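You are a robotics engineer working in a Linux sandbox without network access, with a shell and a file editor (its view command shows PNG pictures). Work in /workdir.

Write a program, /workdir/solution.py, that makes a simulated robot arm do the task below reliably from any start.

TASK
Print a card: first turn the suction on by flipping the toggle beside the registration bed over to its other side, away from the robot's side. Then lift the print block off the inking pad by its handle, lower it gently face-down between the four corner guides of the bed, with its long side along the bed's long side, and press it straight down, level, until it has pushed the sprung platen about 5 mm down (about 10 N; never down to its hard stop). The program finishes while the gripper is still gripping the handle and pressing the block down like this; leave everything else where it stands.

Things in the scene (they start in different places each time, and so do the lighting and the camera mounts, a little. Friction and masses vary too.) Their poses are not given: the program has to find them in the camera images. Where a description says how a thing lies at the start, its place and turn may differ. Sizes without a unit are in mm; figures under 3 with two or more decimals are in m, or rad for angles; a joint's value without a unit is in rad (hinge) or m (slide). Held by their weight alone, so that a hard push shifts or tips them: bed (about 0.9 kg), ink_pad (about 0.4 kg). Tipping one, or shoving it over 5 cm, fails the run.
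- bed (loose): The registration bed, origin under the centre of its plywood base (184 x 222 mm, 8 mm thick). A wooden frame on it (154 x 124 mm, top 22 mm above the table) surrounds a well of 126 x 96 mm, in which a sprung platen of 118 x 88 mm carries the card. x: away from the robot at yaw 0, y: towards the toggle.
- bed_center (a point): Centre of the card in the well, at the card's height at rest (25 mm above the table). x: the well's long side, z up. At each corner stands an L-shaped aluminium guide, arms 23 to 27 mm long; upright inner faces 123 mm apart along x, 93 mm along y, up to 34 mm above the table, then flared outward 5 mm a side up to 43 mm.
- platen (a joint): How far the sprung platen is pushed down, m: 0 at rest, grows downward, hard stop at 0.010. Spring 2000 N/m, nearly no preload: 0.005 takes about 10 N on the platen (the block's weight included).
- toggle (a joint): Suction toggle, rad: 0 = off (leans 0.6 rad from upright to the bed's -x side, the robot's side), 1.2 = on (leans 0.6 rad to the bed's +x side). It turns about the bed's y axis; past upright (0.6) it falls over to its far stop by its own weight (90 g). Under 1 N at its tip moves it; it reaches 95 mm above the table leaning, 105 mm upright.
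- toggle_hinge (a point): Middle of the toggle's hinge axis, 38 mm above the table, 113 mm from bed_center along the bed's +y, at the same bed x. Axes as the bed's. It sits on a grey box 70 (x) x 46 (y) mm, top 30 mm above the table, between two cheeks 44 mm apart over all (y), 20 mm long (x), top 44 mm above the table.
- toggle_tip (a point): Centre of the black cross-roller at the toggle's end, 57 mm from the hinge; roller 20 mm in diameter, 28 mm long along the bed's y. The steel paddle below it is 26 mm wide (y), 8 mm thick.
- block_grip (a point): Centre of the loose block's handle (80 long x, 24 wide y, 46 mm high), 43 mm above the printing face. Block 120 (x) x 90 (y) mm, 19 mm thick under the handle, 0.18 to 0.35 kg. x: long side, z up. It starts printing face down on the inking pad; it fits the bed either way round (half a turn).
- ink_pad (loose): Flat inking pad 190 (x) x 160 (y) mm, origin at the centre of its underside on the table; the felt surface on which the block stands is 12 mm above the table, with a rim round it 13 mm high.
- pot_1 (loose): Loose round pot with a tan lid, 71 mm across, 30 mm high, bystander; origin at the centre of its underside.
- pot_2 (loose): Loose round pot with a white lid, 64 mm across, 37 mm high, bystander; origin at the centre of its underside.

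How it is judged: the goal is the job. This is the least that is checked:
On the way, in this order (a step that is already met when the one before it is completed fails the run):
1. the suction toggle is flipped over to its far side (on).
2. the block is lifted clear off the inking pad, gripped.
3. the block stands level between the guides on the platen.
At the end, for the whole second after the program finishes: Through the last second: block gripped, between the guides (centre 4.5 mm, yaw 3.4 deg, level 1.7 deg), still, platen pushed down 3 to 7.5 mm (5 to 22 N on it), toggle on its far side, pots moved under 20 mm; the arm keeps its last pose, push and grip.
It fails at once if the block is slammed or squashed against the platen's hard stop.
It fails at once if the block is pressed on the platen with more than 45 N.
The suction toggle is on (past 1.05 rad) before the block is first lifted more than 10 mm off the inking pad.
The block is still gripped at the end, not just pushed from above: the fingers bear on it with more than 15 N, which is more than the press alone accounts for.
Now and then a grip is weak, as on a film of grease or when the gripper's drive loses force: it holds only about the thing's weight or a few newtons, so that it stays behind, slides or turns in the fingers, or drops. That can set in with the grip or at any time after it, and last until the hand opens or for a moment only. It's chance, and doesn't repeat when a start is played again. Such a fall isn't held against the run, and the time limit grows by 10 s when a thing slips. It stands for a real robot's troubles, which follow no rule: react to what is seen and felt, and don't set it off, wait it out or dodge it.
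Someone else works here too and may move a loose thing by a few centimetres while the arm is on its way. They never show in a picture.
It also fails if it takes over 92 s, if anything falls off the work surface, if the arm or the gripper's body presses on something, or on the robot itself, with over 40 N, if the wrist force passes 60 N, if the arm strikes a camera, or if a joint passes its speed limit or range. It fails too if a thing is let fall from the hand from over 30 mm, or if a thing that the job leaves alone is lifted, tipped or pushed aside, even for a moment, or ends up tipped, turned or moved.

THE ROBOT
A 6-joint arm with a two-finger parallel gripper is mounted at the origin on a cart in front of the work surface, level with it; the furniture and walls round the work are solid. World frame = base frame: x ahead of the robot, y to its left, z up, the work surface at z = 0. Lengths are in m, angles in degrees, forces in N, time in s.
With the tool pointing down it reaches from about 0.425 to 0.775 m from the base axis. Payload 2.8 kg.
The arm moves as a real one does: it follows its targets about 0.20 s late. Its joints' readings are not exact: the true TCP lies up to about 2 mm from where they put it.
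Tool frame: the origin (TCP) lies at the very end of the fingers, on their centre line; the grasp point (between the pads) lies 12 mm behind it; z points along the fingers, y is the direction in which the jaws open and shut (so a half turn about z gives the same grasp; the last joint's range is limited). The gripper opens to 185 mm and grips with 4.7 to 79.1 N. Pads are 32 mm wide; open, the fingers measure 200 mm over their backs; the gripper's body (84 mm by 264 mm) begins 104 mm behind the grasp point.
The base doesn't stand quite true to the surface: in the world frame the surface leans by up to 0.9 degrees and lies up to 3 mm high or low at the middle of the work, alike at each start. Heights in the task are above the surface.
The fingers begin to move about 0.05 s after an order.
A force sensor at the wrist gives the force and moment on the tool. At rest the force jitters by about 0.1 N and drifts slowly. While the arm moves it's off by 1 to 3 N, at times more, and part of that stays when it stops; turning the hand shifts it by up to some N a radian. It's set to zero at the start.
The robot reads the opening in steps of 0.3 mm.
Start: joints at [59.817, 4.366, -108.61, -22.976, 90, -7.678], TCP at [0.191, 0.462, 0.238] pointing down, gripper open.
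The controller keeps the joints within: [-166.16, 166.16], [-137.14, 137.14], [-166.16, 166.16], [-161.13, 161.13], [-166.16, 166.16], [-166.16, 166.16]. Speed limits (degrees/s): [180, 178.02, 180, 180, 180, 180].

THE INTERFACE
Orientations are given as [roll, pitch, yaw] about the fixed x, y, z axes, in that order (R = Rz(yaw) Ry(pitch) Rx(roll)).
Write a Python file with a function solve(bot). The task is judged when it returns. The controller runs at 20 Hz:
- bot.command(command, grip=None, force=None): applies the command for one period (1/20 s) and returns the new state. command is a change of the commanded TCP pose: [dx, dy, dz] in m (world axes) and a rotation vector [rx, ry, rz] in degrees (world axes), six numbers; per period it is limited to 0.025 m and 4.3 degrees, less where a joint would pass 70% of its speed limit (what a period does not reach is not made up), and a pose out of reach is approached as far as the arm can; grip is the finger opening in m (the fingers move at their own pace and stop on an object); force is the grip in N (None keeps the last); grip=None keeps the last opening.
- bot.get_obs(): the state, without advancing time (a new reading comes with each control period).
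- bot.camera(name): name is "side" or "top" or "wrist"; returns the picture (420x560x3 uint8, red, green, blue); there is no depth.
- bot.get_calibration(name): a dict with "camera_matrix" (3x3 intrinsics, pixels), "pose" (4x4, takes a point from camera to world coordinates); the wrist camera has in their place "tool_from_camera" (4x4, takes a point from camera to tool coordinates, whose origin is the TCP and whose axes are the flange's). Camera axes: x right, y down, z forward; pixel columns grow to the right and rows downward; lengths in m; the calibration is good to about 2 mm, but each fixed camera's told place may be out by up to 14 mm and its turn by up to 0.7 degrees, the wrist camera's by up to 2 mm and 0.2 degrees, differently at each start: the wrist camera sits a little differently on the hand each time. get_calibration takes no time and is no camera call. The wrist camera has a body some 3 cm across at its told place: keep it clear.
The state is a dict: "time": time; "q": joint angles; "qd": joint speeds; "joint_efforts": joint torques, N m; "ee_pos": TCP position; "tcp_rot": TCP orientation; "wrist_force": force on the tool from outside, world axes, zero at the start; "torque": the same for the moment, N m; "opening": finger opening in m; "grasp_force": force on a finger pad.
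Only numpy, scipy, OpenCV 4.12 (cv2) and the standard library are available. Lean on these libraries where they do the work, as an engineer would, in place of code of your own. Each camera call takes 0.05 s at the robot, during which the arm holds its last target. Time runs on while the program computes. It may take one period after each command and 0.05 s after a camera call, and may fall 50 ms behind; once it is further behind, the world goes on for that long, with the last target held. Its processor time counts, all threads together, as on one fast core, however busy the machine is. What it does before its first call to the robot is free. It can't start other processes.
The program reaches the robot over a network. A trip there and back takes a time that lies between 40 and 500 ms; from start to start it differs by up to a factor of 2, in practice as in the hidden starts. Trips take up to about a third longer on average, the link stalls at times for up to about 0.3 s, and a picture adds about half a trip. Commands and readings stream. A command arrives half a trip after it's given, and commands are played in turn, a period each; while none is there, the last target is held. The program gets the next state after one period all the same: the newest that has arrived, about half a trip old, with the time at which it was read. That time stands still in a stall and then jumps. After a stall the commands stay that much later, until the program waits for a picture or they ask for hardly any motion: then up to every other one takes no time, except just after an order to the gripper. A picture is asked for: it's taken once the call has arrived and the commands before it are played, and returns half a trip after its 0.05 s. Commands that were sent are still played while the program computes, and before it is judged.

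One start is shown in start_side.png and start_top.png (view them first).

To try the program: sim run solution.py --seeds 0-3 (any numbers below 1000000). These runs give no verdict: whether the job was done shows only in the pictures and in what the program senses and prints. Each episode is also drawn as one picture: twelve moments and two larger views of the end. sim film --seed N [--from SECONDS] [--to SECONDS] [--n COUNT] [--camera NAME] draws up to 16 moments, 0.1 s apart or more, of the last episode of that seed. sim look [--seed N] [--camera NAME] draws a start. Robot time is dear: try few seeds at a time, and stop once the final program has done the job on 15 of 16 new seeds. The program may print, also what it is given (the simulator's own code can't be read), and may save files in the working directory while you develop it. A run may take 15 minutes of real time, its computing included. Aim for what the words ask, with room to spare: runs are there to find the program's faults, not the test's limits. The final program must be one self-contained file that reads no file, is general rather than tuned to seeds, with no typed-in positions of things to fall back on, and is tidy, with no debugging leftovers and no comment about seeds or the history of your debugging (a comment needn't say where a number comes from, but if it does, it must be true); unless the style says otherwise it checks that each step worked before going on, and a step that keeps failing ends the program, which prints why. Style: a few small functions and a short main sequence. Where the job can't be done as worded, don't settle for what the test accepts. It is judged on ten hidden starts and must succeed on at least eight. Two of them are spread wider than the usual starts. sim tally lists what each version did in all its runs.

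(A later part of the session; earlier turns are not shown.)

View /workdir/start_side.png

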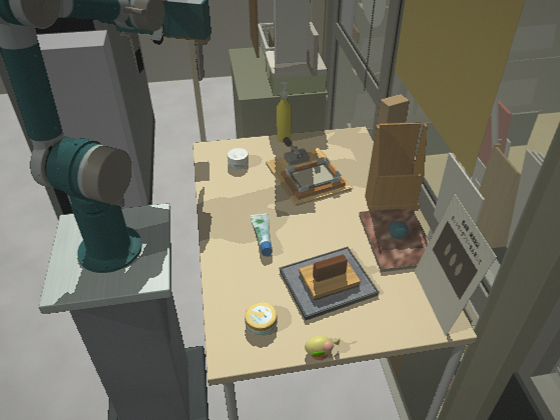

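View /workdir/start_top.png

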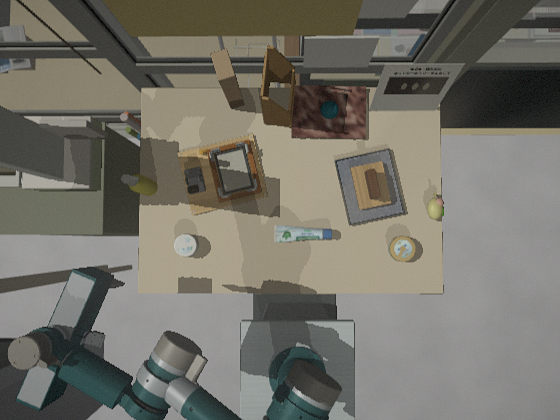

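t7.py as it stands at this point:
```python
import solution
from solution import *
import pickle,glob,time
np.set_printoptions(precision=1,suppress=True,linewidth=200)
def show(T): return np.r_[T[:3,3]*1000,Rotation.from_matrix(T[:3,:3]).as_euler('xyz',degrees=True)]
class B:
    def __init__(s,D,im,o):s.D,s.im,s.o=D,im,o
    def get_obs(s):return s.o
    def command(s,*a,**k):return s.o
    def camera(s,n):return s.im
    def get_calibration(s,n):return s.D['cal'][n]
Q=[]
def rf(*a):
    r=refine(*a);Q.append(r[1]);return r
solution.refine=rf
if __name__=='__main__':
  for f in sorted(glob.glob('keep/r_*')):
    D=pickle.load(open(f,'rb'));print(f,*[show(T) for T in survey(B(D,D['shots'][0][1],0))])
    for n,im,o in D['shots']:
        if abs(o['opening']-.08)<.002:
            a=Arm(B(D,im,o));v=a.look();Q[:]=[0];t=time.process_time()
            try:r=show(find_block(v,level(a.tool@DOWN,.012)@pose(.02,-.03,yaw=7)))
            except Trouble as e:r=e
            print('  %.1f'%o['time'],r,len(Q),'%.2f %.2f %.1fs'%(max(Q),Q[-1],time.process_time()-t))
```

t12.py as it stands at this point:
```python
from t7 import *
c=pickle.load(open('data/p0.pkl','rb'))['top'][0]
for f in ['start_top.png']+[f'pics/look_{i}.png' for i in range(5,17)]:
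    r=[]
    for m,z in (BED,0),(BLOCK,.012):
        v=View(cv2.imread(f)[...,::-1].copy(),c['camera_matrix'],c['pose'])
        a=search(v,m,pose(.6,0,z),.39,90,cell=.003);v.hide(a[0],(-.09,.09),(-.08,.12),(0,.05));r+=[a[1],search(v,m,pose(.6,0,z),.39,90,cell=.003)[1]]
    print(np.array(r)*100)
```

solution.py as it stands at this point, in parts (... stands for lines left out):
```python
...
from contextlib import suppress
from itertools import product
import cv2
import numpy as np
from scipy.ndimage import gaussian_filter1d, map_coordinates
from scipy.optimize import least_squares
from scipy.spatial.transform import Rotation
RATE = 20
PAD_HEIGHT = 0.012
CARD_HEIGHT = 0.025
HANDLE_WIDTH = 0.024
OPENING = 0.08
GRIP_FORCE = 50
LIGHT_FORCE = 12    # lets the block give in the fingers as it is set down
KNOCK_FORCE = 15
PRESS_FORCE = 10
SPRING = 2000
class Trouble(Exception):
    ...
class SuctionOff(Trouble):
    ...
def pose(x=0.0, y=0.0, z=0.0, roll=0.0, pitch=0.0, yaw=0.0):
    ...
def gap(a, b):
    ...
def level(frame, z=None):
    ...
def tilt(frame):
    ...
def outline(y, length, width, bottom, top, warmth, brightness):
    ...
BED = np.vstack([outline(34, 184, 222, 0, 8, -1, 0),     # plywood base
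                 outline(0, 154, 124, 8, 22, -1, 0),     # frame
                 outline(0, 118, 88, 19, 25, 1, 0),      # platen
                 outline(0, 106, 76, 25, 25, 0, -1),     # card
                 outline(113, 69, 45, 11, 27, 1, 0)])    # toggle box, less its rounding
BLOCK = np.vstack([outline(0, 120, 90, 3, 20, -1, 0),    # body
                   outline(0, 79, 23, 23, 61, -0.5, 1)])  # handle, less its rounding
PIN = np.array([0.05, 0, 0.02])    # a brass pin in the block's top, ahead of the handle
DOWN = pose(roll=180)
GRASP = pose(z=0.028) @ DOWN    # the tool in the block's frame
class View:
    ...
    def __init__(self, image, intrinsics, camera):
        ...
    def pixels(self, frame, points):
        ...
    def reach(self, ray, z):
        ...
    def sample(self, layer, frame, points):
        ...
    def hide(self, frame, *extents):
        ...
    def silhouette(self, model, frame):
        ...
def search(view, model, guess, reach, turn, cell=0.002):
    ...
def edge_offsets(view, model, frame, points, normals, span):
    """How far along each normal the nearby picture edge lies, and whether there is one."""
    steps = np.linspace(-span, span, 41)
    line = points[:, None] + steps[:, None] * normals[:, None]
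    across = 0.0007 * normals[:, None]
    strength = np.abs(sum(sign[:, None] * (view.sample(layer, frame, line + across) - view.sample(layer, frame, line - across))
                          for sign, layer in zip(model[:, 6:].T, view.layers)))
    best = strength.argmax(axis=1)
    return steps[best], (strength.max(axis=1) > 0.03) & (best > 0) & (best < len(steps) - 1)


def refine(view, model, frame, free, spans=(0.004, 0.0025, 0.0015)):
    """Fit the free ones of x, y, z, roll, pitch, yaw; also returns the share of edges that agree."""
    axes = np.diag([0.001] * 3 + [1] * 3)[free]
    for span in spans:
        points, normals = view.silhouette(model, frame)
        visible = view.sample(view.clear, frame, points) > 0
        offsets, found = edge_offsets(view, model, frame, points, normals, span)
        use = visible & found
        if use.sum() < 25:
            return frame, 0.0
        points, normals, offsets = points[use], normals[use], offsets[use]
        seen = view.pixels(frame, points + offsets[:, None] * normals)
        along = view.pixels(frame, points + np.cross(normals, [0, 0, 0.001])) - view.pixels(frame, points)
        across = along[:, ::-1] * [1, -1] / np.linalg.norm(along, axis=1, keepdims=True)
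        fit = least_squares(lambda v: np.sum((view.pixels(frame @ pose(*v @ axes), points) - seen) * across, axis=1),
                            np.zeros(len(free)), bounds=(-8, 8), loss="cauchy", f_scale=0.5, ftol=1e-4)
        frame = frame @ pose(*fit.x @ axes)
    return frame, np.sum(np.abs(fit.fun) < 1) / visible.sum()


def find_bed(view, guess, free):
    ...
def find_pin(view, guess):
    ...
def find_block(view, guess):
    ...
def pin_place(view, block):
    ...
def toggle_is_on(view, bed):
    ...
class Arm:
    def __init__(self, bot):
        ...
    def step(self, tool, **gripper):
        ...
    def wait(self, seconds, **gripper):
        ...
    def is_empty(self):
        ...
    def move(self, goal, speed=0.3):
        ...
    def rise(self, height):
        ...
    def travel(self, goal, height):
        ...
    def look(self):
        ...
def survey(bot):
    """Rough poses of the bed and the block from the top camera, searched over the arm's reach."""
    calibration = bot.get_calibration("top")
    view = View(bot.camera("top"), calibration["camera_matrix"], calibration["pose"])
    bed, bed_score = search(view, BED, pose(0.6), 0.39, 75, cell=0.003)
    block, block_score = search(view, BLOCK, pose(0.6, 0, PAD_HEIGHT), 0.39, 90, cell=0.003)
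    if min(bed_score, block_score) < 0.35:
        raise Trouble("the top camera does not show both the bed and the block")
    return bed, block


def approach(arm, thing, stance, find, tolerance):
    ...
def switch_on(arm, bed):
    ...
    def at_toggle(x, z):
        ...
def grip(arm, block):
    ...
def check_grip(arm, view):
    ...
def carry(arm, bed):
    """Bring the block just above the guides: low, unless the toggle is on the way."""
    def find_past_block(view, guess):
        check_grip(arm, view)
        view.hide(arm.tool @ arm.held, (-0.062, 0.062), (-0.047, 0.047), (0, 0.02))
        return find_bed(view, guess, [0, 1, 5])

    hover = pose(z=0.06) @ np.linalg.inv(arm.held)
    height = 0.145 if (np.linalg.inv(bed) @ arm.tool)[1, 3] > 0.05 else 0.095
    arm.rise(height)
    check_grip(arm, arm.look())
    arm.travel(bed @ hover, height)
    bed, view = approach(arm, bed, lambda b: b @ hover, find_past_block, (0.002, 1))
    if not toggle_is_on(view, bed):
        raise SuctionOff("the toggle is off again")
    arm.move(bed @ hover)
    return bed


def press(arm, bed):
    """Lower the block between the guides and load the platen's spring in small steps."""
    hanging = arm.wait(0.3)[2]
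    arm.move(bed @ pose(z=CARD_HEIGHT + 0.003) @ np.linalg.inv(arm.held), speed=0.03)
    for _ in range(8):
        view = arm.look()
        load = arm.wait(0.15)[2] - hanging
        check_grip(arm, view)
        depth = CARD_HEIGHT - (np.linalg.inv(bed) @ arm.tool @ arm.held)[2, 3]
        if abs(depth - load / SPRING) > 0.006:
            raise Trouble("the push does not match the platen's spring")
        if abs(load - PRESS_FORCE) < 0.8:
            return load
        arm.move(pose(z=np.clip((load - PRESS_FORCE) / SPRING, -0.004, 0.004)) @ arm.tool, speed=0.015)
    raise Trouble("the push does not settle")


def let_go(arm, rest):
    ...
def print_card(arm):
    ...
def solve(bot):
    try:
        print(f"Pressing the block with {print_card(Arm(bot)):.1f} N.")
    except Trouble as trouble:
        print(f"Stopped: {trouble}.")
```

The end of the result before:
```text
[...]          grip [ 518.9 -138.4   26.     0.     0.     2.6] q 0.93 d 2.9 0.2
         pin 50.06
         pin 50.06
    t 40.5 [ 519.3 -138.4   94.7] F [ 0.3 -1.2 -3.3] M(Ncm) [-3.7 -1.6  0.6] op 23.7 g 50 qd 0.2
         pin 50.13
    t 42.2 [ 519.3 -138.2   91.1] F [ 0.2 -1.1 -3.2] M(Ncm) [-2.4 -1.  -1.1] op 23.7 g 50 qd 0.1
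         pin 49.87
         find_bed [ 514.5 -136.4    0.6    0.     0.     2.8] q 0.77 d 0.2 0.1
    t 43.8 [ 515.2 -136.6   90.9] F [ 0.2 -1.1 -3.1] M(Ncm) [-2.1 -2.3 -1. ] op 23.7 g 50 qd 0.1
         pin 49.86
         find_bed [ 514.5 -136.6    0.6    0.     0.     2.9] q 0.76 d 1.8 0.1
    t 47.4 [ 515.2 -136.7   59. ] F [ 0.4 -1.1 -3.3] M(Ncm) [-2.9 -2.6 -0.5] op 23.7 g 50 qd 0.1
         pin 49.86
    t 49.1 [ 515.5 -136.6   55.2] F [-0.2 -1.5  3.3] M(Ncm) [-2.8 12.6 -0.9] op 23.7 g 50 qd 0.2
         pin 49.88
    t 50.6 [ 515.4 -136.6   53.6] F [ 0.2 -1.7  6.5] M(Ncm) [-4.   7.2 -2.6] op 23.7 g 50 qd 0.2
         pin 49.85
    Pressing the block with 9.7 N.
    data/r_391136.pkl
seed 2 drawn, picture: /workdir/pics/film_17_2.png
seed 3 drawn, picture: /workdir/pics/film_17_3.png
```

```bash
cd /workdir; python3 - <<'E'
s=open('solution.py').read()
def rep(a,b):
    global s
    assert s.count(a)==1,a
    s=s.replace(a,b)
rep("    arm.rise(height)\n    check","    arm.move(pose(z=0.022) @ arm.tool, speed=0.03)\n    arm.rise(height)\n    check")
rep("    block, block_score =","    view.hide(bed, (-0.09, 0.09), (-0.075, 0.14), (0, 0.02))\n    block, block_score =")
rep("def refine(view, model, frame, free, spans=(0.004, 0.0025, 0.0015)):","def refine(view, model, frame, free):")
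rep("for span in spans:","for span in 0.004, 0.0025, 0.0015:")
rep('''    across = 0.0007 * normals[:, None]
    strength = np.abs(sum(sign[:, None] * (view.sample(layer, frame, line + across) - view.sample(layer, frame, line - across))
''','''    outer, inner = line + 0.0007 * normals[:, None], line - 0.0007 * normals[:, None]
    strength = np.abs(sum(sign[:, None] * (view.sample(layer, frame, outer) - view.sample(layer, frame, inner))
''')
rep("            return load\n","            return load, depth\n")
rep('''        print(f"Pressing the block with {print_card(Arm(bot)):.1f} N.")''','''        load, depth = print_card(Arm(bot))
        print(f"Suction on; pressing with {load:.1f} N, about {1000 * depth:.1f} mm down by the camera.")''')
open('solution.py','w').write(s)
E
sed -i 's/^        a=search/        if z:v.hide(a[0], (-0.09, 0.09), (-0.075, 0.14), (0, 0.02))\n        a=search/' t12.py; python3 t12.py; cat solution.py
```

```text
[59.3 20.1 60.7 42.8]
[64.9 21.1 96.1 45.2]
[66.7 22.9 92.2 45.6]
[67.  20.4 93.8 45.6]
[66.4 21.6 94.6 47.7]
[65.8 21.7 95.  49.2]
[66.5 24.5 90.9 50.8]
[65.1 21.2 73.9 40.7]
[67.8 19.8 96.1 48.7]
[68.  23.9 94.  53.4]
[67.1 22.4 95.  51.4]
[58.6 23.2 88.8 43. ]
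[65.1 20.8 91.6 42.9]
"""Print a card: flip the suction toggle, then press the print block onto the bed's platen.

Poses are 4x4 matrices in metres. The bed's frame lies on the table under the card's centre,
the block's in the centre of its printing face.
"""
from contextlib import suppress
from itertools import product

import cv2
import numpy as np
from scipy.ndimage import gaussian_filter1d, map_coordinates
from scipy.optimize import least_squares
from scipy.spatial.transform import Rotation

RATE = 20
PAD_HEIGHT = 0.012
CARD_HEIGHT = 0.025
HANDLE_WIDTH = 0.024
OPENING = 0.08
GRIP_FORCE = 50
LIGHT_FORCE = 12    # lets the block give in the fingers as it is set down
KNOCK_FORCE = 15
PRESS_FORCE = 10
SPRING = 2000


class Trouble(Exception):
    """A step did not work."""


class SuctionOff(Trouble):
    """The toggle has to be flipped again."""


# ---------------------------------------------------------------- geometry

def pose(x=0.0, y=0.0, z=0.0, roll=0.0, pitch=0.0, yaw=0.0):
    matrix = np.eye(4)
    matrix[:3, :3] = Rotation.from_euler("xyz", [roll, pitch, yaw], degrees=True).as_matrix()
    matrix[:3, 3] = x, y, z
    return matrix


def gap(a, b):
    """Distance (m) and angle (degrees) between two poses."""
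    step = np.linalg.inv(a) @ b
    return np.linalg.norm(step[:3, 3]), np.degrees(Rotation.from_matrix(step[:3, :3]).magnitude())


def level(frame, z=None):
    """The pose without its tilt, at height z if one is given."""
    yaw = np.degrees(np.arctan2(frame[1, 0], frame[0, 0]))
    return pose(*frame[:2, 3], frame[2, 3] if z is None else z, yaw=yaw)


def tilt(frame):
    return gap(frame, level(frame))[1]


def outline(y, length, width, bottom, top, warmth, brightness):
    """Samples round a box (mm), rows of: x, y, bottom, top, outward normal, contrast outwards."""
    rows = []
    for nx, ny in (1, 0), (-1, 0), (0, 1), (0, -1):
        half = (width if nx else length) / 2 - 5
        for s in np.linspace(-half, half, 18):
            place = np.array([nx * length / 2 + ny * s, y + ny * width / 2 + nx * s, bottom, top])
            rows.append([*place / 1000, nx, ny, warmth, brightness])
    return np.array(rows)


BED = np.vstack([outline(34, 184, 222, 0, 8, -1, 0),     # plywood base
                 outline(0, 154, 124, 8, 22, -1, 0),     # frame
                 outline(0, 118, 88, 19, 25, 1, 0),      # platen
                 outline(0, 106, 76, 25, 25, 0, -1),     # card
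                 outline(113, 69, 45, 11, 27, 1, 0)])    # toggle box, less its rounding
BLOCK = np.vstack([outline(0, 120, 90, 3, 20, -1, 0),    # body
                   outline(0, 79, 23, 23, 61, -0.5, 1)])  # handle, less its rounding
PIN = np.array([0.05, 0, 0.02])    # a brass pin in the block's top, ahead of the handle
DOWN = pose(roll=180)
GRASP = pose(z=0.028) @ DOWN    # the tool in the block's frame


# ---------------------------------------------------------------- vision

class View:
    """A picture as warmth (log red/blue, nearly free of shadows) and log brightness."""

    def __init__(self, image, intrinsics, camera):
        log = np.log(cv2.GaussianBlur(image.astype(np.float32), (0, 0), 0.7) + 8)
        self.layers = [log[..., 0] - log[..., 2], 0.4 * log.mean(axis=2)]
        self.yellowness = log[..., 1] - log[..., 2]
        self.grey = image.mean(axis=2)
        self.clear = np.ones(image.shape[:2], np.uint8)
        self.camera = camera
        self.projection = intrinsics @ np.linalg.inv(camera)[:3]

    def pixels(self, frame, points):
        matrix = self.projection @ frame
        rays = points @ matrix[:, :3].T + matrix[:, 3]
        return rays[..., :2] / rays[..., 2:]

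    def reach(self, ray, z):
        """Where a ray from the camera gets to height z."""
        return self.camera[:3, 3] + ray * (z - self.camera[2, 3]) / ray[2]

    def sample(self, layer, frame, points):
        return map_coordinates(layer, np.moveaxis(self.pixels(frame, points), -1, 0)[::-1], order=1)

    def hide(self, frame, *extents):
        """Ignore what lies behind a box."""
        corners = self.pixels(frame, np.array(list(product(*extents))))
        cv2.fillConvexPoly(self.clear, cv2.convexHull(corners.astype(np.int32)), 0)

    def silhouette(self, model, frame):
        """Points and normals of the model's outline: a side facing the camera ends at its foot."""
        eye = (np.linalg.inv(frame) @ self.camera)[:2, 3]
        facing = np.sum((eye - model[:, :2]) * model[:, 4:6], axis=1) > 0
        points = np.c_[model[:, :2], np.where(facing, model[:, 2], model[:, 3])]
        return points, np.c_[model[:, 4:6], np.zeros(len(model))]


def search(view, model, guess, reach, turn, cell=0.002):
    """Best match of the model's edges within reach (m) and turn (degrees) of the guess."""
    radius = int((np.hypot(*model[:, :2].T).max() + 0.02) / cell)
    half = radius + int(reach / cell)
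    height = np.median(model[:, 3])
    to_image = view.projection @ guess @ [[cell, 0, 0], [0, cell, 0], [0, 0, height], [0, 0, 1]]
    warp = to_image @ [[1, 0, -half], [0, 1, -half], [0, 0, 1]]
    *layers, clear = [cv2.warpPerspective(layer, warp, (2 * half + 1,) * 2,
                                          flags=cv2.INTER_LINEAR | cv2.WARP_INVERSE_MAP)
                      for layer in [*view.layers, view.clear]]
    slopes = [np.dstack(np.gradient(cv2.GaussianBlur(layer, (0, 0), 1))[::-1]) for layer in layers]
    edges = np.dstack([s / (np.linalg.norm(s, axis=2, keepdims=True) + 0.03) for s in slopes])
    edges *= cv2.erode(clear, None, iterations=2)[..., None]
    matches = []
    for yaw in np.arange(-turn, turn + 1, 3):
        turned = pose(yaw=yaw)
        points, normals = view.silhouette(model, guess @ turned)
        cells = cv2.perspectiveTransform(view.pixels(guess @ turned, points)[None], np.linalg.inv(to_image))[0]
        cols, rows = np.clip(np.rint(cells).astype(int) + radius, 0, 2 * radius).T
        normals = normals @ turned[:2, :3].T
        template = np.zeros((2 * radius + 1, 2 * radius + 1, 4), np.float32)
        np.add.at(template, (rows, cols), np.c_[normals * model[:, 6:7], normals * model[:, 7:8]])
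        _, score, _, place = cv2.minMaxLoc(cv2.matchTemplate(edges, template, cv2.TM_CCORR))
        matches.append((score, *(np.array(place) + radius - half) * cell, yaw))
    score, x, y, yaw = max(matches)
    return guess @ pose(x, y, yaw=yaw), score / len(model)


def edge_offsets(view, model, frame, points, normals, span):
    """How far along each normal the nearby picture edge lies, and whether there is one."""
    steps = np.linspace(-span, span, 41)
    line = points[:, None] + steps[:, None] * normals[:, None]
    outer, inner = line + 0.0007 * normals[:, None], line - 0.0007 * normals[:, None]
    strength = np.abs(sum(sign[:, None] * (view.sample(layer, frame, outer) - view.sample(layer, frame, inner))
                          for sign, layer in zip(model[:, 6:].T, view.layers)))
    best = strength.argmax(axis=1)
    return steps[best], (strength.max(axis=1) > 0.03) & (best > 0) & (best < len(steps) - 1)


def refine(view, model, frame, free):
    """Fit the free ones of x, y, z, roll, pitch, yaw; also returns the share of edges that agree."""
    axes = np.diag([0.001] * 3 + [1] * 3)[free]
    for span in 0.004, 0.0025, 0.0015:
        points, normals = view.silhouette(model, frame)
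        visible = view.sample(view.clear, frame, points) > 0
        offsets, found = edge_offsets(view, model, frame, points, normals, span)
        use = visible & found
        if use.sum() < 25:
            return frame, 0.0
        points, normals, offsets = points[use], normals[use], offsets[use]
        seen = view.pixels(frame, points + offsets[:, None] * normals)
        along = view.pixels(frame, points + np.cross(normals, [0, 0, 0.001])) - view.pixels(frame, points)
        across = along[:, ::-1] * [1, -1] / np.linalg.norm(along, axis=1, keepdims=True)
        fit = least_squares(lambda v: np.sum((view.pixels(frame @ pose(*v @ axes), points) - seen) * across, axis=1),
                            np.zeros(len(free)), bounds=(-8, 8), loss="cauchy", f_scale=0.5, ftol=1e-4)
        frame = frame @ pose(*fit.x @ axes)
    return frame, np.sum(np.abs(fit.fun) < 1) / visible.sum()


def find_bed(view, guess, free):
    bed, agreement = refine(view, BED, search(view, BED, guess, 0.09, 24)[0], free)
    if agreement < 0.45:
        raise Trouble("the bed is not to be seen")
    return bed


def find_pin(view, guess):
    """Ray to the small yellow spot that has the dark, warm handle behind it, and the block's yaw."""
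    yellow = cv2.GaussianBlur(view.yellowness, (0, 0), 1)
    ring = cv2.circle(np.zeros((15, 15), np.uint8), (7, 7), 7, 1)
    spots = (yellow - cv2.dilate(yellow, ring)) * view.grey * view.clear    # dark pixels' colour is noisy
    centres = cv2.connectedComponentsWithStats((spots > 3.5).astype(np.uint8))[3][1:]
    yaws = np.arange(0, 360, 3)
    handle = np.linspace([-0.03, 0, 0.043], [0.032, 0, 0.043], 16) - PIN
    handles = np.array([handle @ pose(yaw=yaw)[:3, :3].T for yaw in yaws])
    candidates = []
    for centre in centres:
        ray = np.linalg.solve(view.projection[:, :3], [*centre, 1])
        place = view.reach(ray, PAD_HEIGHT + PIN[2])
        if np.linalg.norm(place[:2] - guess[:2, 3]) < 0.2:
            likeness = view.sample(np.exp(view.layers[0] - view.layers[1]), pose(*place), handles)
            scores = gaussian_filter1d(np.percentile(likeness, 20, axis=1), 2, mode="wrap")
            candidates.append((scores.max(), ray, yaws[scores.argmax()]))
    if not candidates:
        raise Trouble("the block is not to be seen")
    return max(candidates, key=lambda candidate: candidate[0])[1:]


def find_block(view, guess):
    """The block's pose; tilted poses and other heights are tried too, as it may have fallen."""
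    ray, yaw = find_pin(view, guess)
    block, best = None, 0.65
    for roll, pitch, z in product((0, -14, 14), (0, -12, 12), (PAD_HEIGHT, 0.025, 0.04, 0)):
        start = pose(*view.reach(ray, z + PIN[2]), roll, pitch, yaw) @ pose(*-PIN)
        start = search(view, BLOCK, start, 0.006, 9)[0]
        found, agreement = refine(view, BLOCK, start, [0, 1, 2, 3, 4, 5])
        if agreement > best:
            block, best = found, agreement
        if best > 0.85:
            break
    if block is None:
        raise Trouble("the block is not to be seen with its handle up")
    if block[0, 0] < 0:
        block = block @ pose(yaw=180)
    return block if tilt(block) > 4 else refine(view, BLOCK, level(block), [0, 1, 2, 5])[0]


def pin_place(view, block):
    """Where along the block its pin shows (m); a slip shifts it."""
    xs = PIN[0] + np.linspace(-0.007, 0.007, 57)
    strip = np.array(list(product(xs, np.linspace(-0.002, 0.002, 7), PIN[2:])))
    yellow = view.sample(view.yellowness, block, strip).reshape(len(xs), -1).mean(axis=1)
    return np.average(xs, weights=np.maximum(yellow - (np.percentile(yellow, 20) + yellow.max()) / 2, 1e-9))


def toggle_is_on(view, bed):
    """The black roller makes the picture darker at the stop where it lies."""
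    patch = np.array(list(product((-0.004, 0, 0.004), (0.105, 0.113, 0.121), (0.085,))))
    off, on = (view.sample(view.layers[1], bed, patch + [x, 0, 0]).mean() for x in (-0.032, 0.032))
    return on < off


# ---------------------------------------------------------------- arm

class Arm:
    def __init__(self, bot):
        self.bot = bot
        self.state = bot.get_obs()
        self.tool = pose(*self.state["ee_pos"], *self.state["tcp_rot"])
        self.held = None    # the block's pose in the tool frame while it is gripped
        self.pin = None     # where its pin showed when it was gripped

    def step(self, tool, **gripper):
        turn = Rotation.from_matrix(tool[:3, :3] @ self.tool[:3, :3].T).as_rotvec(degrees=True)
        self.state = self.bot.command(np.r_[tool[:3, 3] - self.tool[:3, 3], turn], **gripper)
        self.tool = tool

    def wait(self, seconds, **gripper):
        """Hold still; returns the mean wrist force."""
        forces = []
        for _ in range(round(seconds * RATE)):
            self.step(self.tool, **gripper)
            forces.append(self.state["wrist_force"])
        return np.mean(forces, axis=0)

    def is_empty(self):
        return self.state["opening"] < HANDLE_WIDTH - 0.006

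    def move(self, goal, speed=0.3):
        """A smooth straight move that stops at a knock or when the block is lost."""
        start, force = self.tool, self.state["wrist_force"]
        distance, angle = gap(start, goal)
        turn = Rotation.from_matrix(goal[:3, :3] @ start[:3, :3].T).as_rotvec()
        count = int(RATE * max(1.6 * distance / speed, angle / 40, np.sqrt(6 * distance), 0.2))
        for share in (1 - np.cos(np.linspace(0, np.pi, count + 1)[1:])) / 2:
            tool = start + share * (goal - start)
            tool[:3, :3] = Rotation.from_rotvec(share * turn).as_matrix() @ start[:3, :3]
            self.step(tool)
            if self.held is not None and self.is_empty():
                raise Trouble("the block slipped out of the fingers")
            if (force - self.state["wrist_force"]) @ (goal - start)[:3, 3] > KNOCK_FORCE * distance:
                self.move(pose(*self.state["ee_pos"] - tool[:3, 3]) @ tool)
                raise Trouble("the hand met something on its way")

    def rise(self, height):
        if self.tool[2, 3] < height - 0.003:
            self.move(pose(z=height - self.tool[2, 3]) @ self.tool)

    def travel(self, goal, height):
        """Up to the height, across, and down to the goal."""
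        self.rise(height)
        self.move(pose(z=height - goal[2, 3]) @ goal)
        self.move(goal)

    def look(self):
        """Come to rest and take a wrist picture, with the hand masked out."""
        self.wait(0.4)
        for _ in range(4):
            self.wait(0.3)
            image = self.bot.camera("wrist")
            self.state = self.bot.get_obs()
            if np.abs(self.state["qd"]).max() < 1:
                break
        self.tool = pose(*self.state["ee_pos"], *self.state["tcp_rot"])
        calibration = self.bot.get_calibration("wrist")
        view = View(image, calibration["camera_matrix"], self.tool @ calibration["tool_from_camera"])
        view.hide(self.tool, (-0.045, 0.045), (-0.135, 0.135), (-0.16, -0.114))
        for side in -1, 1:
            finger = side * (self.state["opening"] / 2 + np.array([-0.002, 0.022]))
            view.hide(self.tool, (-0.018, 0.018), finger, (-0.116, 0.002))
        return view


# ---------------------------------------------------------------- steps

def survey(bot):
    """Rough poses of the bed and the block from the top camera, searched over the arm's reach."""
    calibration = bot.get_calibration("top")
    view = View(bot.camera("top"), calibration["camera_matrix"], calibration["pose"])
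    bed, bed_score = search(view, BED, pose(0.6), 0.39, 75, cell=0.003)
    view.hide(bed, (-0.09, 0.09), (-0.075, 0.14), (0, 0.02))
    block, block_score = search(view, BLOCK, pose(0.6, 0, PAD_HEIGHT), 0.39, 90, cell=0.003)
    if min(bed_score, block_score) < 0.35:
        raise Trouble("the top camera does not show both the bed and the block")
    return bed, block


def approach(arm, thing, stance, find, tolerance):
    """Take up a stance to the thing and look again, until it is where it was thought to be."""
    for _ in range(5):
        arm.move(stance(thing))
        view = arm.look()
        expected, thing = thing, find(view, thing)
        if np.all(np.less(gap(expected, thing), tolerance)):
            return thing, view
    raise Trouble("a thing's place does not settle")


def switch_on(arm, bed):
    """Push the roller past upright with shut fingers, leaning the wide hand over the bed."""
    def at_toggle(x, z):
        return bed @ pose(x, 0.113, z, roll=27) @ DOWN

    arm.wait(0.05, grip=0.006, force=GRIP_FORCE)
    for pushes_left in 3, 2, 1, 0:
        bed, view = approach(arm, bed, lambda b: b @ pose(-0.05, 0.05, 0.14) @ DOWN,
                             lambda v, b: find_bed(v, b, [0, 1, 2, 5]), (0.025, 10))
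        if toggle_is_on(view, bed):
            return bed
        if pushes_left:
            arm.move(at_toggle(-0.085, 0.125))
            with suppress(Trouble):    # after a knock, back off and look again
                arm.move(at_toggle(-0.085, 0.052), speed=0.12)
                arm.move(at_toggle(-0.042, 0.081), speed=0.06)    # rises with the roller, so as not to rub
                arm.move(at_toggle(-0.009, 0.081), speed=0.06)
            arm.move(pose(-0.015) @ arm.tool)
            arm.rise(0.13)
    raise Trouble("the toggle does not go over")


def grip(arm, block):
    """Close on the handle and measure how the block sits in the hand."""
    arm.move(block @ pose(z=0.055) @ GRASP)
    arm.move(block @ GRASP, speed=0.1)
    arm.wait(0.6, grip=0.0, force=GRIP_FORCE)
    view = arm.look()
    block, agreement = refine(view, BLOCK, block, [0, 1, 2, 5])
    if agreement < 0.5 or abs(arm.state["opening"] - HANDLE_WIDTH) > 0.003:
        raise Trouble("the fingers did not close squarely on the handle")
    arm.held, arm.pin = np.linalg.inv(arm.tool) @ block, pin_place(view, block)
    check_grip(arm, view)


def check_grip(arm, view):
    if arm.state["grasp_force"] < GRIP_FORCE / 2:
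        raise Trouble("the grip has given way")
    if abs(pin_place(view, arm.tool @ arm.held) - arm.pin) > 0.0005:
        raise Trouble("the block moved in the fingers")


def carry(arm, bed):
    """Bring the block just above the guides: low, unless the toggle is on the way."""
    def find_past_block(view, guess):
        check_grip(arm, view)
        view.hide(arm.tool @ arm.held, (-0.062, 0.062), (-0.047, 0.047), (0, 0.02))
        return find_bed(view, guess, [0, 1, 5])

    hover = pose(z=0.06) @ np.linalg.inv(arm.held)
    height = 0.145 if (np.linalg.inv(bed) @ arm.tool)[1, 3] > 0.05 else 0.095
    arm.move(pose(z=0.022) @ arm.tool, speed=0.03)
    arm.rise(height)
    check_grip(arm, arm.look())
    arm.travel(bed @ hover, height)
    bed, view = approach(arm, bed, lambda b: b @ hover, find_past_block, (0.002, 1))
    if not toggle_is_on(view, bed):
        raise SuctionOff("the toggle is off again")
    arm.move(bed @ hover)
    return bed


def press(arm, bed):
    """Lower the block between the guides and load the platen's spring in small steps."""
    hanging = arm.wait(0.3)[2]
    arm.move(bed @ pose(z=CARD_HEIGHT + 0.003) @ np.linalg.inv(arm.held), speed=0.03)
    for _ in range(8):
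        view = arm.look()
        load = arm.wait(0.15)[2] - hanging
        check_grip(arm, view)
        depth = CARD_HEIGHT - (np.linalg.inv(bed) @ arm.tool @ arm.held)[2, 3]
        if abs(depth - load / SPRING) > 0.006:
            raise Trouble("the push does not match the platen's spring")
        if abs(load - PRESS_FORCE) < 0.8:
            return load, depth
        arm.move(pose(z=np.clip((load - PRESS_FORCE) / SPRING, -0.004, 0.004)) @ arm.tool, speed=0.015)
    raise Trouble("the push does not settle")


def let_go(arm, rest):
    """Set the block down if it is still held, open and back off; returns where to look for it."""
    if arm.held is not None and not arm.is_empty():
        goal = rest @ np.linalg.inv(arm.held)
        with suppress(Trouble):    # it touched down early or slipped out
            if np.linalg.norm((goal - arm.tool)[:2, 3]) > 0.005:
                arm.travel(pose(z=0.045) @ goal, 0.17)
            arm.wait(0.05, force=LIGHT_FORCE)
            arm.move(goal, speed=0.06)
    arm.held = None
    block = level(arm.tool @ np.linalg.inv(GRASP), PAD_HEIGHT)
    block[:2, 3] = arm.state["ee_pos"][:2]
    arm.wait(0.4)
    arm.wait(0.6, grip=OPENING, force=GRIP_FORCE)
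    arm.rise(0.135)
    return block


def print_card(arm):
    bed, block = survey(arm.bot)
    arm.move(level(bed, arm.tool[2, 3]) @ pose(-0.08, 0.05) @ DOWN, speed=0.45)
    bed = switch_on(arm, bed)
    rest = block    # a level place to set the block down if a grip goes wrong
    for _ in range(4):
        try:
            arm.wait(0.05, grip=OPENING)
            block, _ = approach(arm, block, lambda b: level(b, 0.135) @ DOWN, find_block, (0.006, 5))
            askew = tilt(block) > 1
            rest = rest if askew else block
            grip(arm, block)
            if askew:
                raise Trouble("the block lies askew and has to be stood level first")
            bed = carry(arm, bed)
            rest = bed @ pose(z=CARD_HEIGHT - 0.001)
            return press(arm, bed)
        except Trouble as trouble:
            print(f"Setback: {trouble}.")
            block = let_go(arm, rest)
            if isinstance(trouble, SuctionOff):
                bed = switch_on(arm, bed)
    raise Trouble("four tries with the block all failed")


def solve(bot):
    try:
        load, depth = print_card(Arm(bot))
        print(f"Suction on; pressing with {load:.1f} N, about {1000 * depth:.1f} mm down by the camera.")
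    except Trouble as trouble:
        print(f"Stopped: {trouble}.")
```

```bash
cd /workdir; python3 - <<'E'
s=open('solution.py').read()
def rep(a,b):
    global s
    assert s.count(a)==1,a
    s=s.replace(a,b)
rep('''    view.hide(bed, (-0.09, 0.09), (-0.075, 0.14), (0, 0.02))
    block, block_score = search(view, BLOCK, pose(0.6, 0, PAD_HEIGHT), 0.39, 90, cell=0.003)
''','''    pad, _ = search(view, PAD, pose(0.6), 0.39, 90, cell=0.004)
    block, block_score = search(view, BLOCK, pose(*pad[:2, 3], PAD_HEIGHT), 0.06, 90)
''')
rep('''BLOCK = np.vstack([outline(0, 120, 90, 3, 20, -1, 0),    # body''','''PAD = outline(0, 190, 160, 0, 13, 0.5, 1)
BLOCK = np.vstack([outline(0, 120, 90, 3, 20, -1, 0),     # body''')
rep('''    arm.move(bed @ pose(z=CARD_HEIGHT + 0.003) @ np.linalg.inv(arm.held), speed=0.03)
    for _ in range(8):
''','''    arm.move(bed @ pose(z=CARD_HEIGHT + 0.019) @ np.linalg.inv(arm.held), speed=0.03)
    for _ in range(10):
''')
rep("abs(depth - load / SPRING) > 0.006","abs(max(depth, 0) - load / SPRING) > 0.006 or (load > 5 and depth < -0.003)")
rep('''        arm.move(pose(z=np.clip((load - PRESS_FORCE) / SPRING, -0.004, 0.004)) @ arm.tool, speed=0.015)
''','''        down = 0.007 if depth < -0.007 else min((PRESS_FORCE - load) / SPRING, 0.005)
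        arm.move(pose(z=-down) @ arm.tool, speed=0.02)
''')
rep("Lower the block between the guides and load the platen's spring in small steps.","Go down between the guides in steps shorter than the platen's travel, until the load is right.")
open('solution.py','w').write(s)
E
cat > t12.py <<'E'
from t7 import *
c=pickle.load(open('data/p0.pkl','rb'))['top'][0]
for f in ['start_top.png']+[f'pics/look_{i}.png' for i in range(5,17)]:
    v=View(cv2.imread(f)[...,::-1].copy(),c['camera_matrix'],c['pose'])
    a=search(v,PAD,pose(.6),.39,90,cell=.004);b=search(v,BLOCK,pose(*a[0][:2,3],.012),.06,90);v.hide(a[0],(-.11,.11),(-.1,.1),(0,.05))
    print(round(a[1],2),round(search(v,PAD,pose(.6),.39,90,cell=.004)[1],2),show(b[0]),round(b[1],2))
E
python3 t12.py; cat solution.py rec.py > dev.py; sim run dev.py --seeds 6 | tail -24
```

```text
0.91 0.38 [ 542. -204.   12.    0.    0.   12.] 0.62
0.97 0.4 [ 578. -130.   12.    0.    0.   15.] 0.95
1.02 0.39 [616. 260.  12.   0.   0.  -3.] 0.94
0.99 0.39 [556. 160.  12.   0.   0.   6.] 0.93
1.0 0.4 [578. 158.  12.   0.   0. -12.] 0.94
0.85 0.4 [ 548. -144.   12.    0.    0.   -3.] 0.94
0.83 0.42 [526. 200.  12.   0.   0. -12.] 0.93
0.81 0.37 [606. 182.  12.   0.   0.  -6.] 0.72
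0.92 0.42 [574. 280.  12.   0.   0.  12.] 0.96
0.79 0.4 [ 576. -158.   12.    0.    0.   -9.] 0.95
0.95 0.39 [554. 176.  12.   0.   0.   3.] 0.94
0.99 0.37 [ 560. -174.   12.    0.    0.   12.] 0.88
0.92 0.41 [ 510. -174.   12.    0.    0.   -9.] 0.92
         grip [579.4 164.   14.5   0.    0.   -4.5] q 1.00 d 0.6 0.1
         pin 50.66
         pin 50.66
    t 22.1 [579.5 164.5 144.2] F [ 1.7 -2.9 -3.1] M(Ncm) [-11.3  -6.1  12.3] op 23.7 g 50 qd 0.2
         pin 50.75
    t 26.2 [ 556.  -244.7   90.8] F [ 1.8 -2.4 -2.9] M(Ncm) [-9.1 -5.4 11. ] op 23.7 g 50 qd 0.1
         pin 50.76
         find_bed [ 554.9 -244.1    1.5    0.     0.     4.9] q 0.69 d 0.8 0.3
    t 28.9 [ 555.5 -243.3   74.4] F [ 1.9 -2.5 -2.8] M(Ncm) [-10.2  -6.   10.9] op 23.7 g 50 qd 0.2
         pin 50.72
    t 30.7 [ 555.4 -243.4   67.4] F [ 1.7 -2.3 -3. ] M(Ncm) [-8.8 -5.5 10.5] op 23.7 g 50 qd 0.2
         pin 50.71
    t 32.5 [ 555.4 -243.4   60.4] F [ 1.8 -2.4 -3. ] M(Ncm) [-9.2 -4.5  9.8] op 23.7 g 50 qd 0.2
         pin 50.73
    t 34.2 [ 555.4 -243.4   55.4] F [ 1.8 -2.8 -2.5] M(Ncm) [-17.4   0.6   9. ] op 23.7 g 50 qd 0.1
         pin 50.74
    t 35.8 [ 555.6 -243.5   51.1] F [-2.3 -0.5  6. ] M(Ncm) [ 45.3 107.3   8. ] op 23.7 g 50 qd 0.1
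         pin 50.67
    t 37.3 [ 555.6 -243.6   50.5] F [-2.9  0.1  7. ] M(Ncm) [ 58.5 129.4   8.7] op 23.7 g 50 qd 0.1
         pin 50.66
    Suction on; pressing with 9.8 N, about 4.9 mm down by the camera.
    data/r_368544.pkl
seed 6 drawn, picture: /workdir/pics/film_18_6.png
1 run
```

```bash
cd /workdir; sim run solution.py --seeds 100-103; sim run solution.py --seeds 104-107
```

```text
seed 100: ran (39.75 s, 1.91 s of it while the program computed)
  peaks (forces smoothed over 0.04 s; joint_speed as a share of its limit): {'wrist_N': 6.65, 'joint_speed': 0.45}
  printed:
    Suction on; pressing with 9.8 N, about 5.8 mm down by the camera.
seed 101: ran (36.72 s, 1.91 s of it while the program computed)
  peaks (forces smoothed over 0.04 s; joint_speed as a share of its limit): {'wrist_N': 8.62, 'joint_speed': 0.37}
  printed:
    Suction on; pressing with 9.9 N, about 5.5 mm down by the camera.
seed 102: ran (40.09 s, 2.11 s of it while the program computed)
  peaks (forces smoothed over 0.04 s; joint_speed as a share of its limit): {'wrist_N': 8.41, 'joint_speed': 0.41}; upsets: ['bed was moved 26 mm at 3.6 s']
  printed:
    Suction on; pressing with 9.7 N, about 5.7 mm down by the camera.
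seed 103: ran (43.05 s, 2.18 s of it while the program computed)
  peaks (forces smoothed over 0.04 s; joint_speed as a share of its limit): {'wrist_N': 10.47, 'joint_speed': 0.38}; upsets: ['bed was moved 18 mm at 4.3 s']
  printed:
    Suction on; pressing with 9.6 N, about 4.8 mm down by the camera.
seed 100 drawn, picture: /workdir/pics/film_22_100.png
seed 101 drawn, picture: /workdir/pics/film_22_101.png
seed 102 drawn, picture: /workdir/pics/film_22_102.png
seed 103 drawn, picture: /workdir/pics/film_22_103.png
4 run
seed 104: ran (38.76 s, 2.17 s of it while the program computed)
  peaks (forces smoothed over 0.04 s; joint_speed as a share of its limit): {'wrist_N': 8.46, 'joint_speed': 0.46}
  printed:
    Suction on; pressing with 9.8 N, about 5.4 mm down by the camera.
seed 105: ran (40.37 s, 2.02 s of it while the program computed)
  peaks (forces smoothed over 0.04 s; joint_speed as a share of its limit): {'wrist_N': 9.54, 'joint_speed': 0.31}; upsets: ['bed was moved 29 mm at 4.3 s']
  printed:
    Suction on; pressing with 9.8 N, about 4.3 mm down by the camera.
seed 106: ran (39.08 s, 2.13 s of it while the program computed)
  peaks (forces smoothed over 0.04 s; joint_speed as a share of its limit): {'wrist_N': 9.46, 'joint_speed': 0.38}
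  printed:
    Suction on; pressing with 9.8 N, about 4.3 mm down by the camera.
seed 107: ran (37.85 s, 1.99 s of it while the program computed)
  peaks (forces smoothed over 0.04 s; joint_speed as a share of its limit): {'wrist_N': 7.36, 'joint_speed': 0.31}
  printed:
    Suction on; pressing with 9.8 N, about 5.4 mm down by the camera.
seed 104 drawn, picture: /workdir/pics/film_26_104.png
seed 105 drawn, picture: /workdir/pics/film_26_105.png
seed 106 drawn, picture: /workdir/pics/film_26_106.png
seed 107 drawn, picture: /workdir/pics/film_26_107.png
4 run
```

```bash
cd /workdir; sim run solution.py --seeds 108-111; sim run solution.py --seeds 112-115; sim tally | tail -3; python3 -c "
import cv2,glob,numpy as np
R=[cv2.resize(cv2.imread(glob.glob(f'pics/film_*_{s}.png')[0])[675:],None,fx=.7,fy=.7,interpolation=3) for s in range(100,116)]
for k in 0,1:cv2.imwrite(f'm{k+1}.png',np.vstack([np.hstack(R[8*k+2*i:8*k+2*i+2]) for i in range(4)]))"
```

View /workdir/m1.png

View /workdir/m2.png

```text
seed 108: ran (40.23 s, 2.08 s of it while the program computed)
  peaks (forces smoothed over 0.04 s; joint_speed as a share of its limit): {'wrist_N': 8.86, 'joint_speed': 0.31}; upsets: ['bed was moved 27 mm at 3.9 s']
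  printed:
    Suction on; pressing with 9.7 N, about 4.7 mm down by the camera.
seed 109: ran (39.99 s, 2.04 s of it while the program computed)
  peaks (forces smoothed over 0.04 s; joint_speed as a share of its limit): {'wrist_N': 9.7, 'joint_speed': 0.41}
  printed:
    Suction on; pressing with 9.7 N, about 4.4 mm down by the camera.
seed 110: ran (38.6 s, 2.11 s of it while the program computed)
  peaks (forces smoothed over 0.04 s; joint_speed as a share of its limit): {'wrist_N': 8.52, 'joint_speed': 0.41}
  printed:
    Suction on; pressing with 9.7 N, about 4.9 mm down by the camera.
seed 111: ran (38.16 s, 2.04 s of it while the program computed)
  peaks (forces smoothed over 0.04 s; joint_speed as a share of its limit): {'wrist_N': 8.33, 'joint_speed': 0.31}
  printed:
    Suction on; pressing with 9.8 N, about 5.1 mm down by the camera.
seed 108 drawn, picture: /workdir/pics/film_30_108.png
seed 109 drawn, picture: /workdir/pics/film_30_109.png
seed 110 drawn, picture: /workdir/pics/film_30_110.png
seed 111 drawn, picture: /workdir/pics/film_30_111.png
4 run
seed 112: ran (38.53 s, 1.97 s of it while the program computed)
  peaks (forces smoothed over 0.04 s; joint_speed as a share of its limit): {'wrist_N': 9.11, 'joint_speed': 0.5}
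  printed:
    Suction on; pressing with 9.5 N, about 4.7 mm down by the camera.
seed 113: ran (38.4 s, 2.1 s of it while the program computed)
  peaks (forces smoothed over 0.04 s; joint_speed as a share of its limit): {'wrist_N': 9.01, 'joint_speed': 0.31}
  printed:
    Suction on; pressing with 9.8 N, about 6.0 mm down by the camera.
seed 114: ran (38.72 s, 2.12 s of it while the program computed)
  peaks (forces smoothed over 0.04 s; joint_speed as a share of its limit): {'wrist_N': 7.58, 'joint_speed': 0.39}
  printed:
    Suction on; pressing with 9.5 N, about 4.2 mm down by the camera.
seed 115: ran (44.29 s, 2.21 s of it while the program computed)
  peaks (forces smoothed over 0.04 s; joint_speed as a share of its limit): {'wrist_N': 9.52, 'joint_speed': 0.43}
  printed:
    Suction on; pressing with 10.0 N, about 4.3 mm down by the camera.
seed 112 drawn, picture: /workdir/pics/film_34_112.png
seed 113 drawn, picture: /workdir/pics/film_34_113.png
seed 114 drawn, picture: /workdir/pics/film_34_114.png
seed 115 drawn, picture: /workdir/pics/film_34_115.png
4 run
version 10, dev_f.py: 2 runs, on seeds 2-3; peak wrist force 8 N, highest fall 0 mm, largest shift of a thing to be left alone 1 mm
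version 11, dev.py: 1 runs, on seeds 6; peak wrist force 9 N, highest fall 0 mm, largest shift of a thing to be left alone 1 mm
version 12, solution.py as it stands: 16 runs, on seeds 100-115; peak wrist force 10 N, highest fall 0 mm, largest shift of a thing to be left alone 1 mm
```

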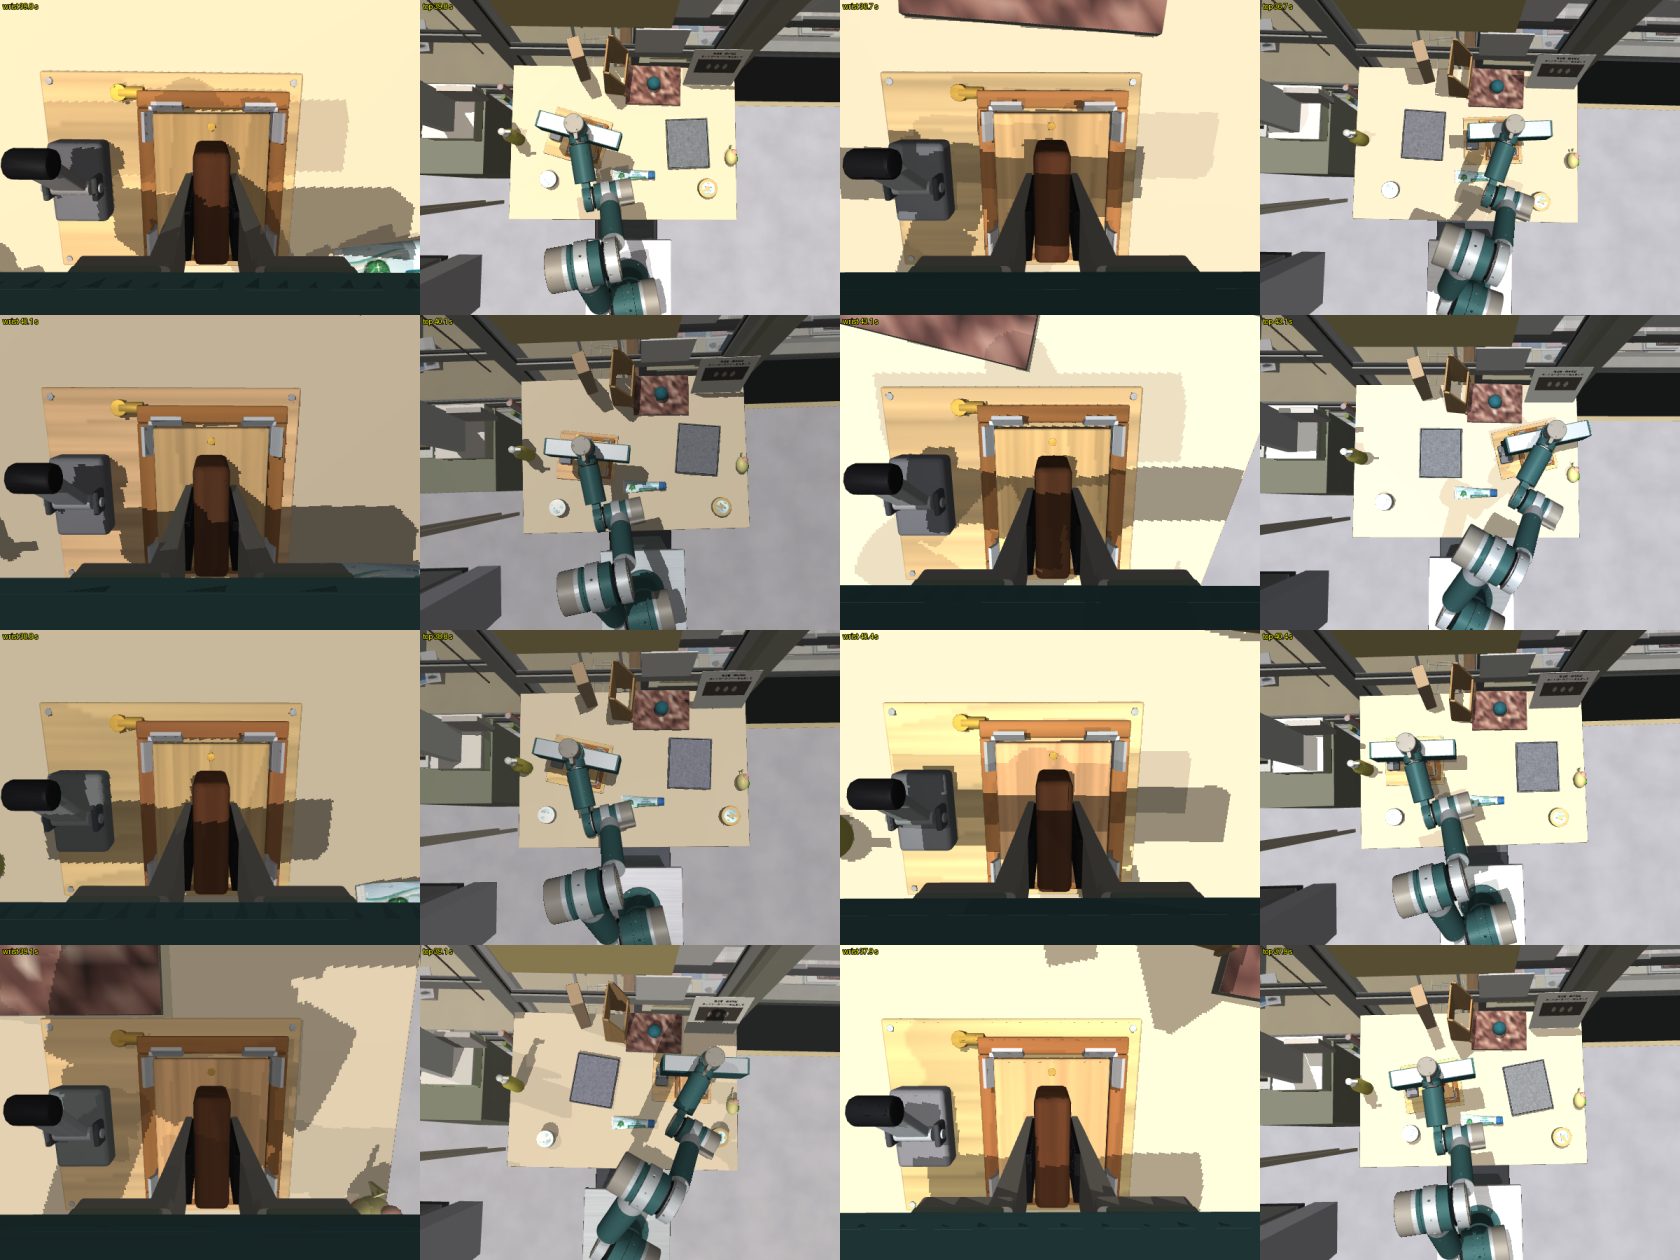

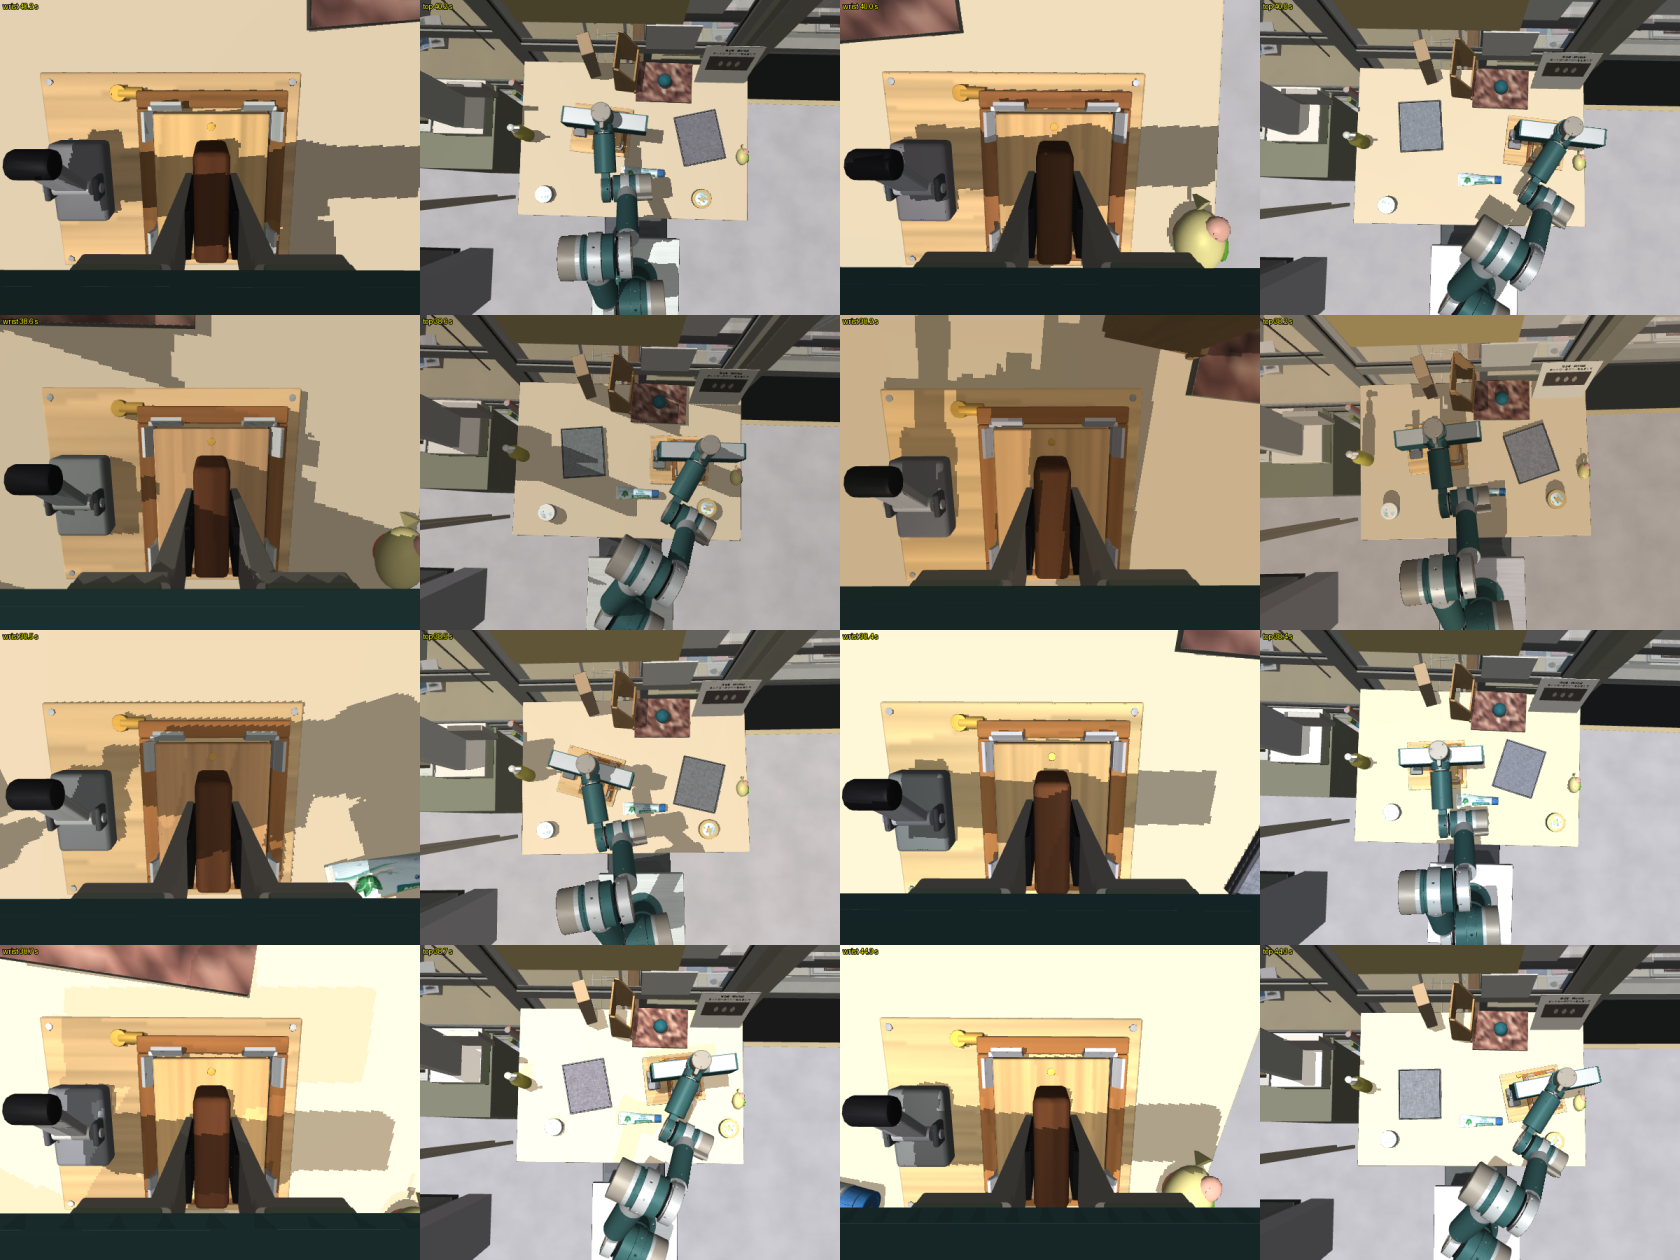

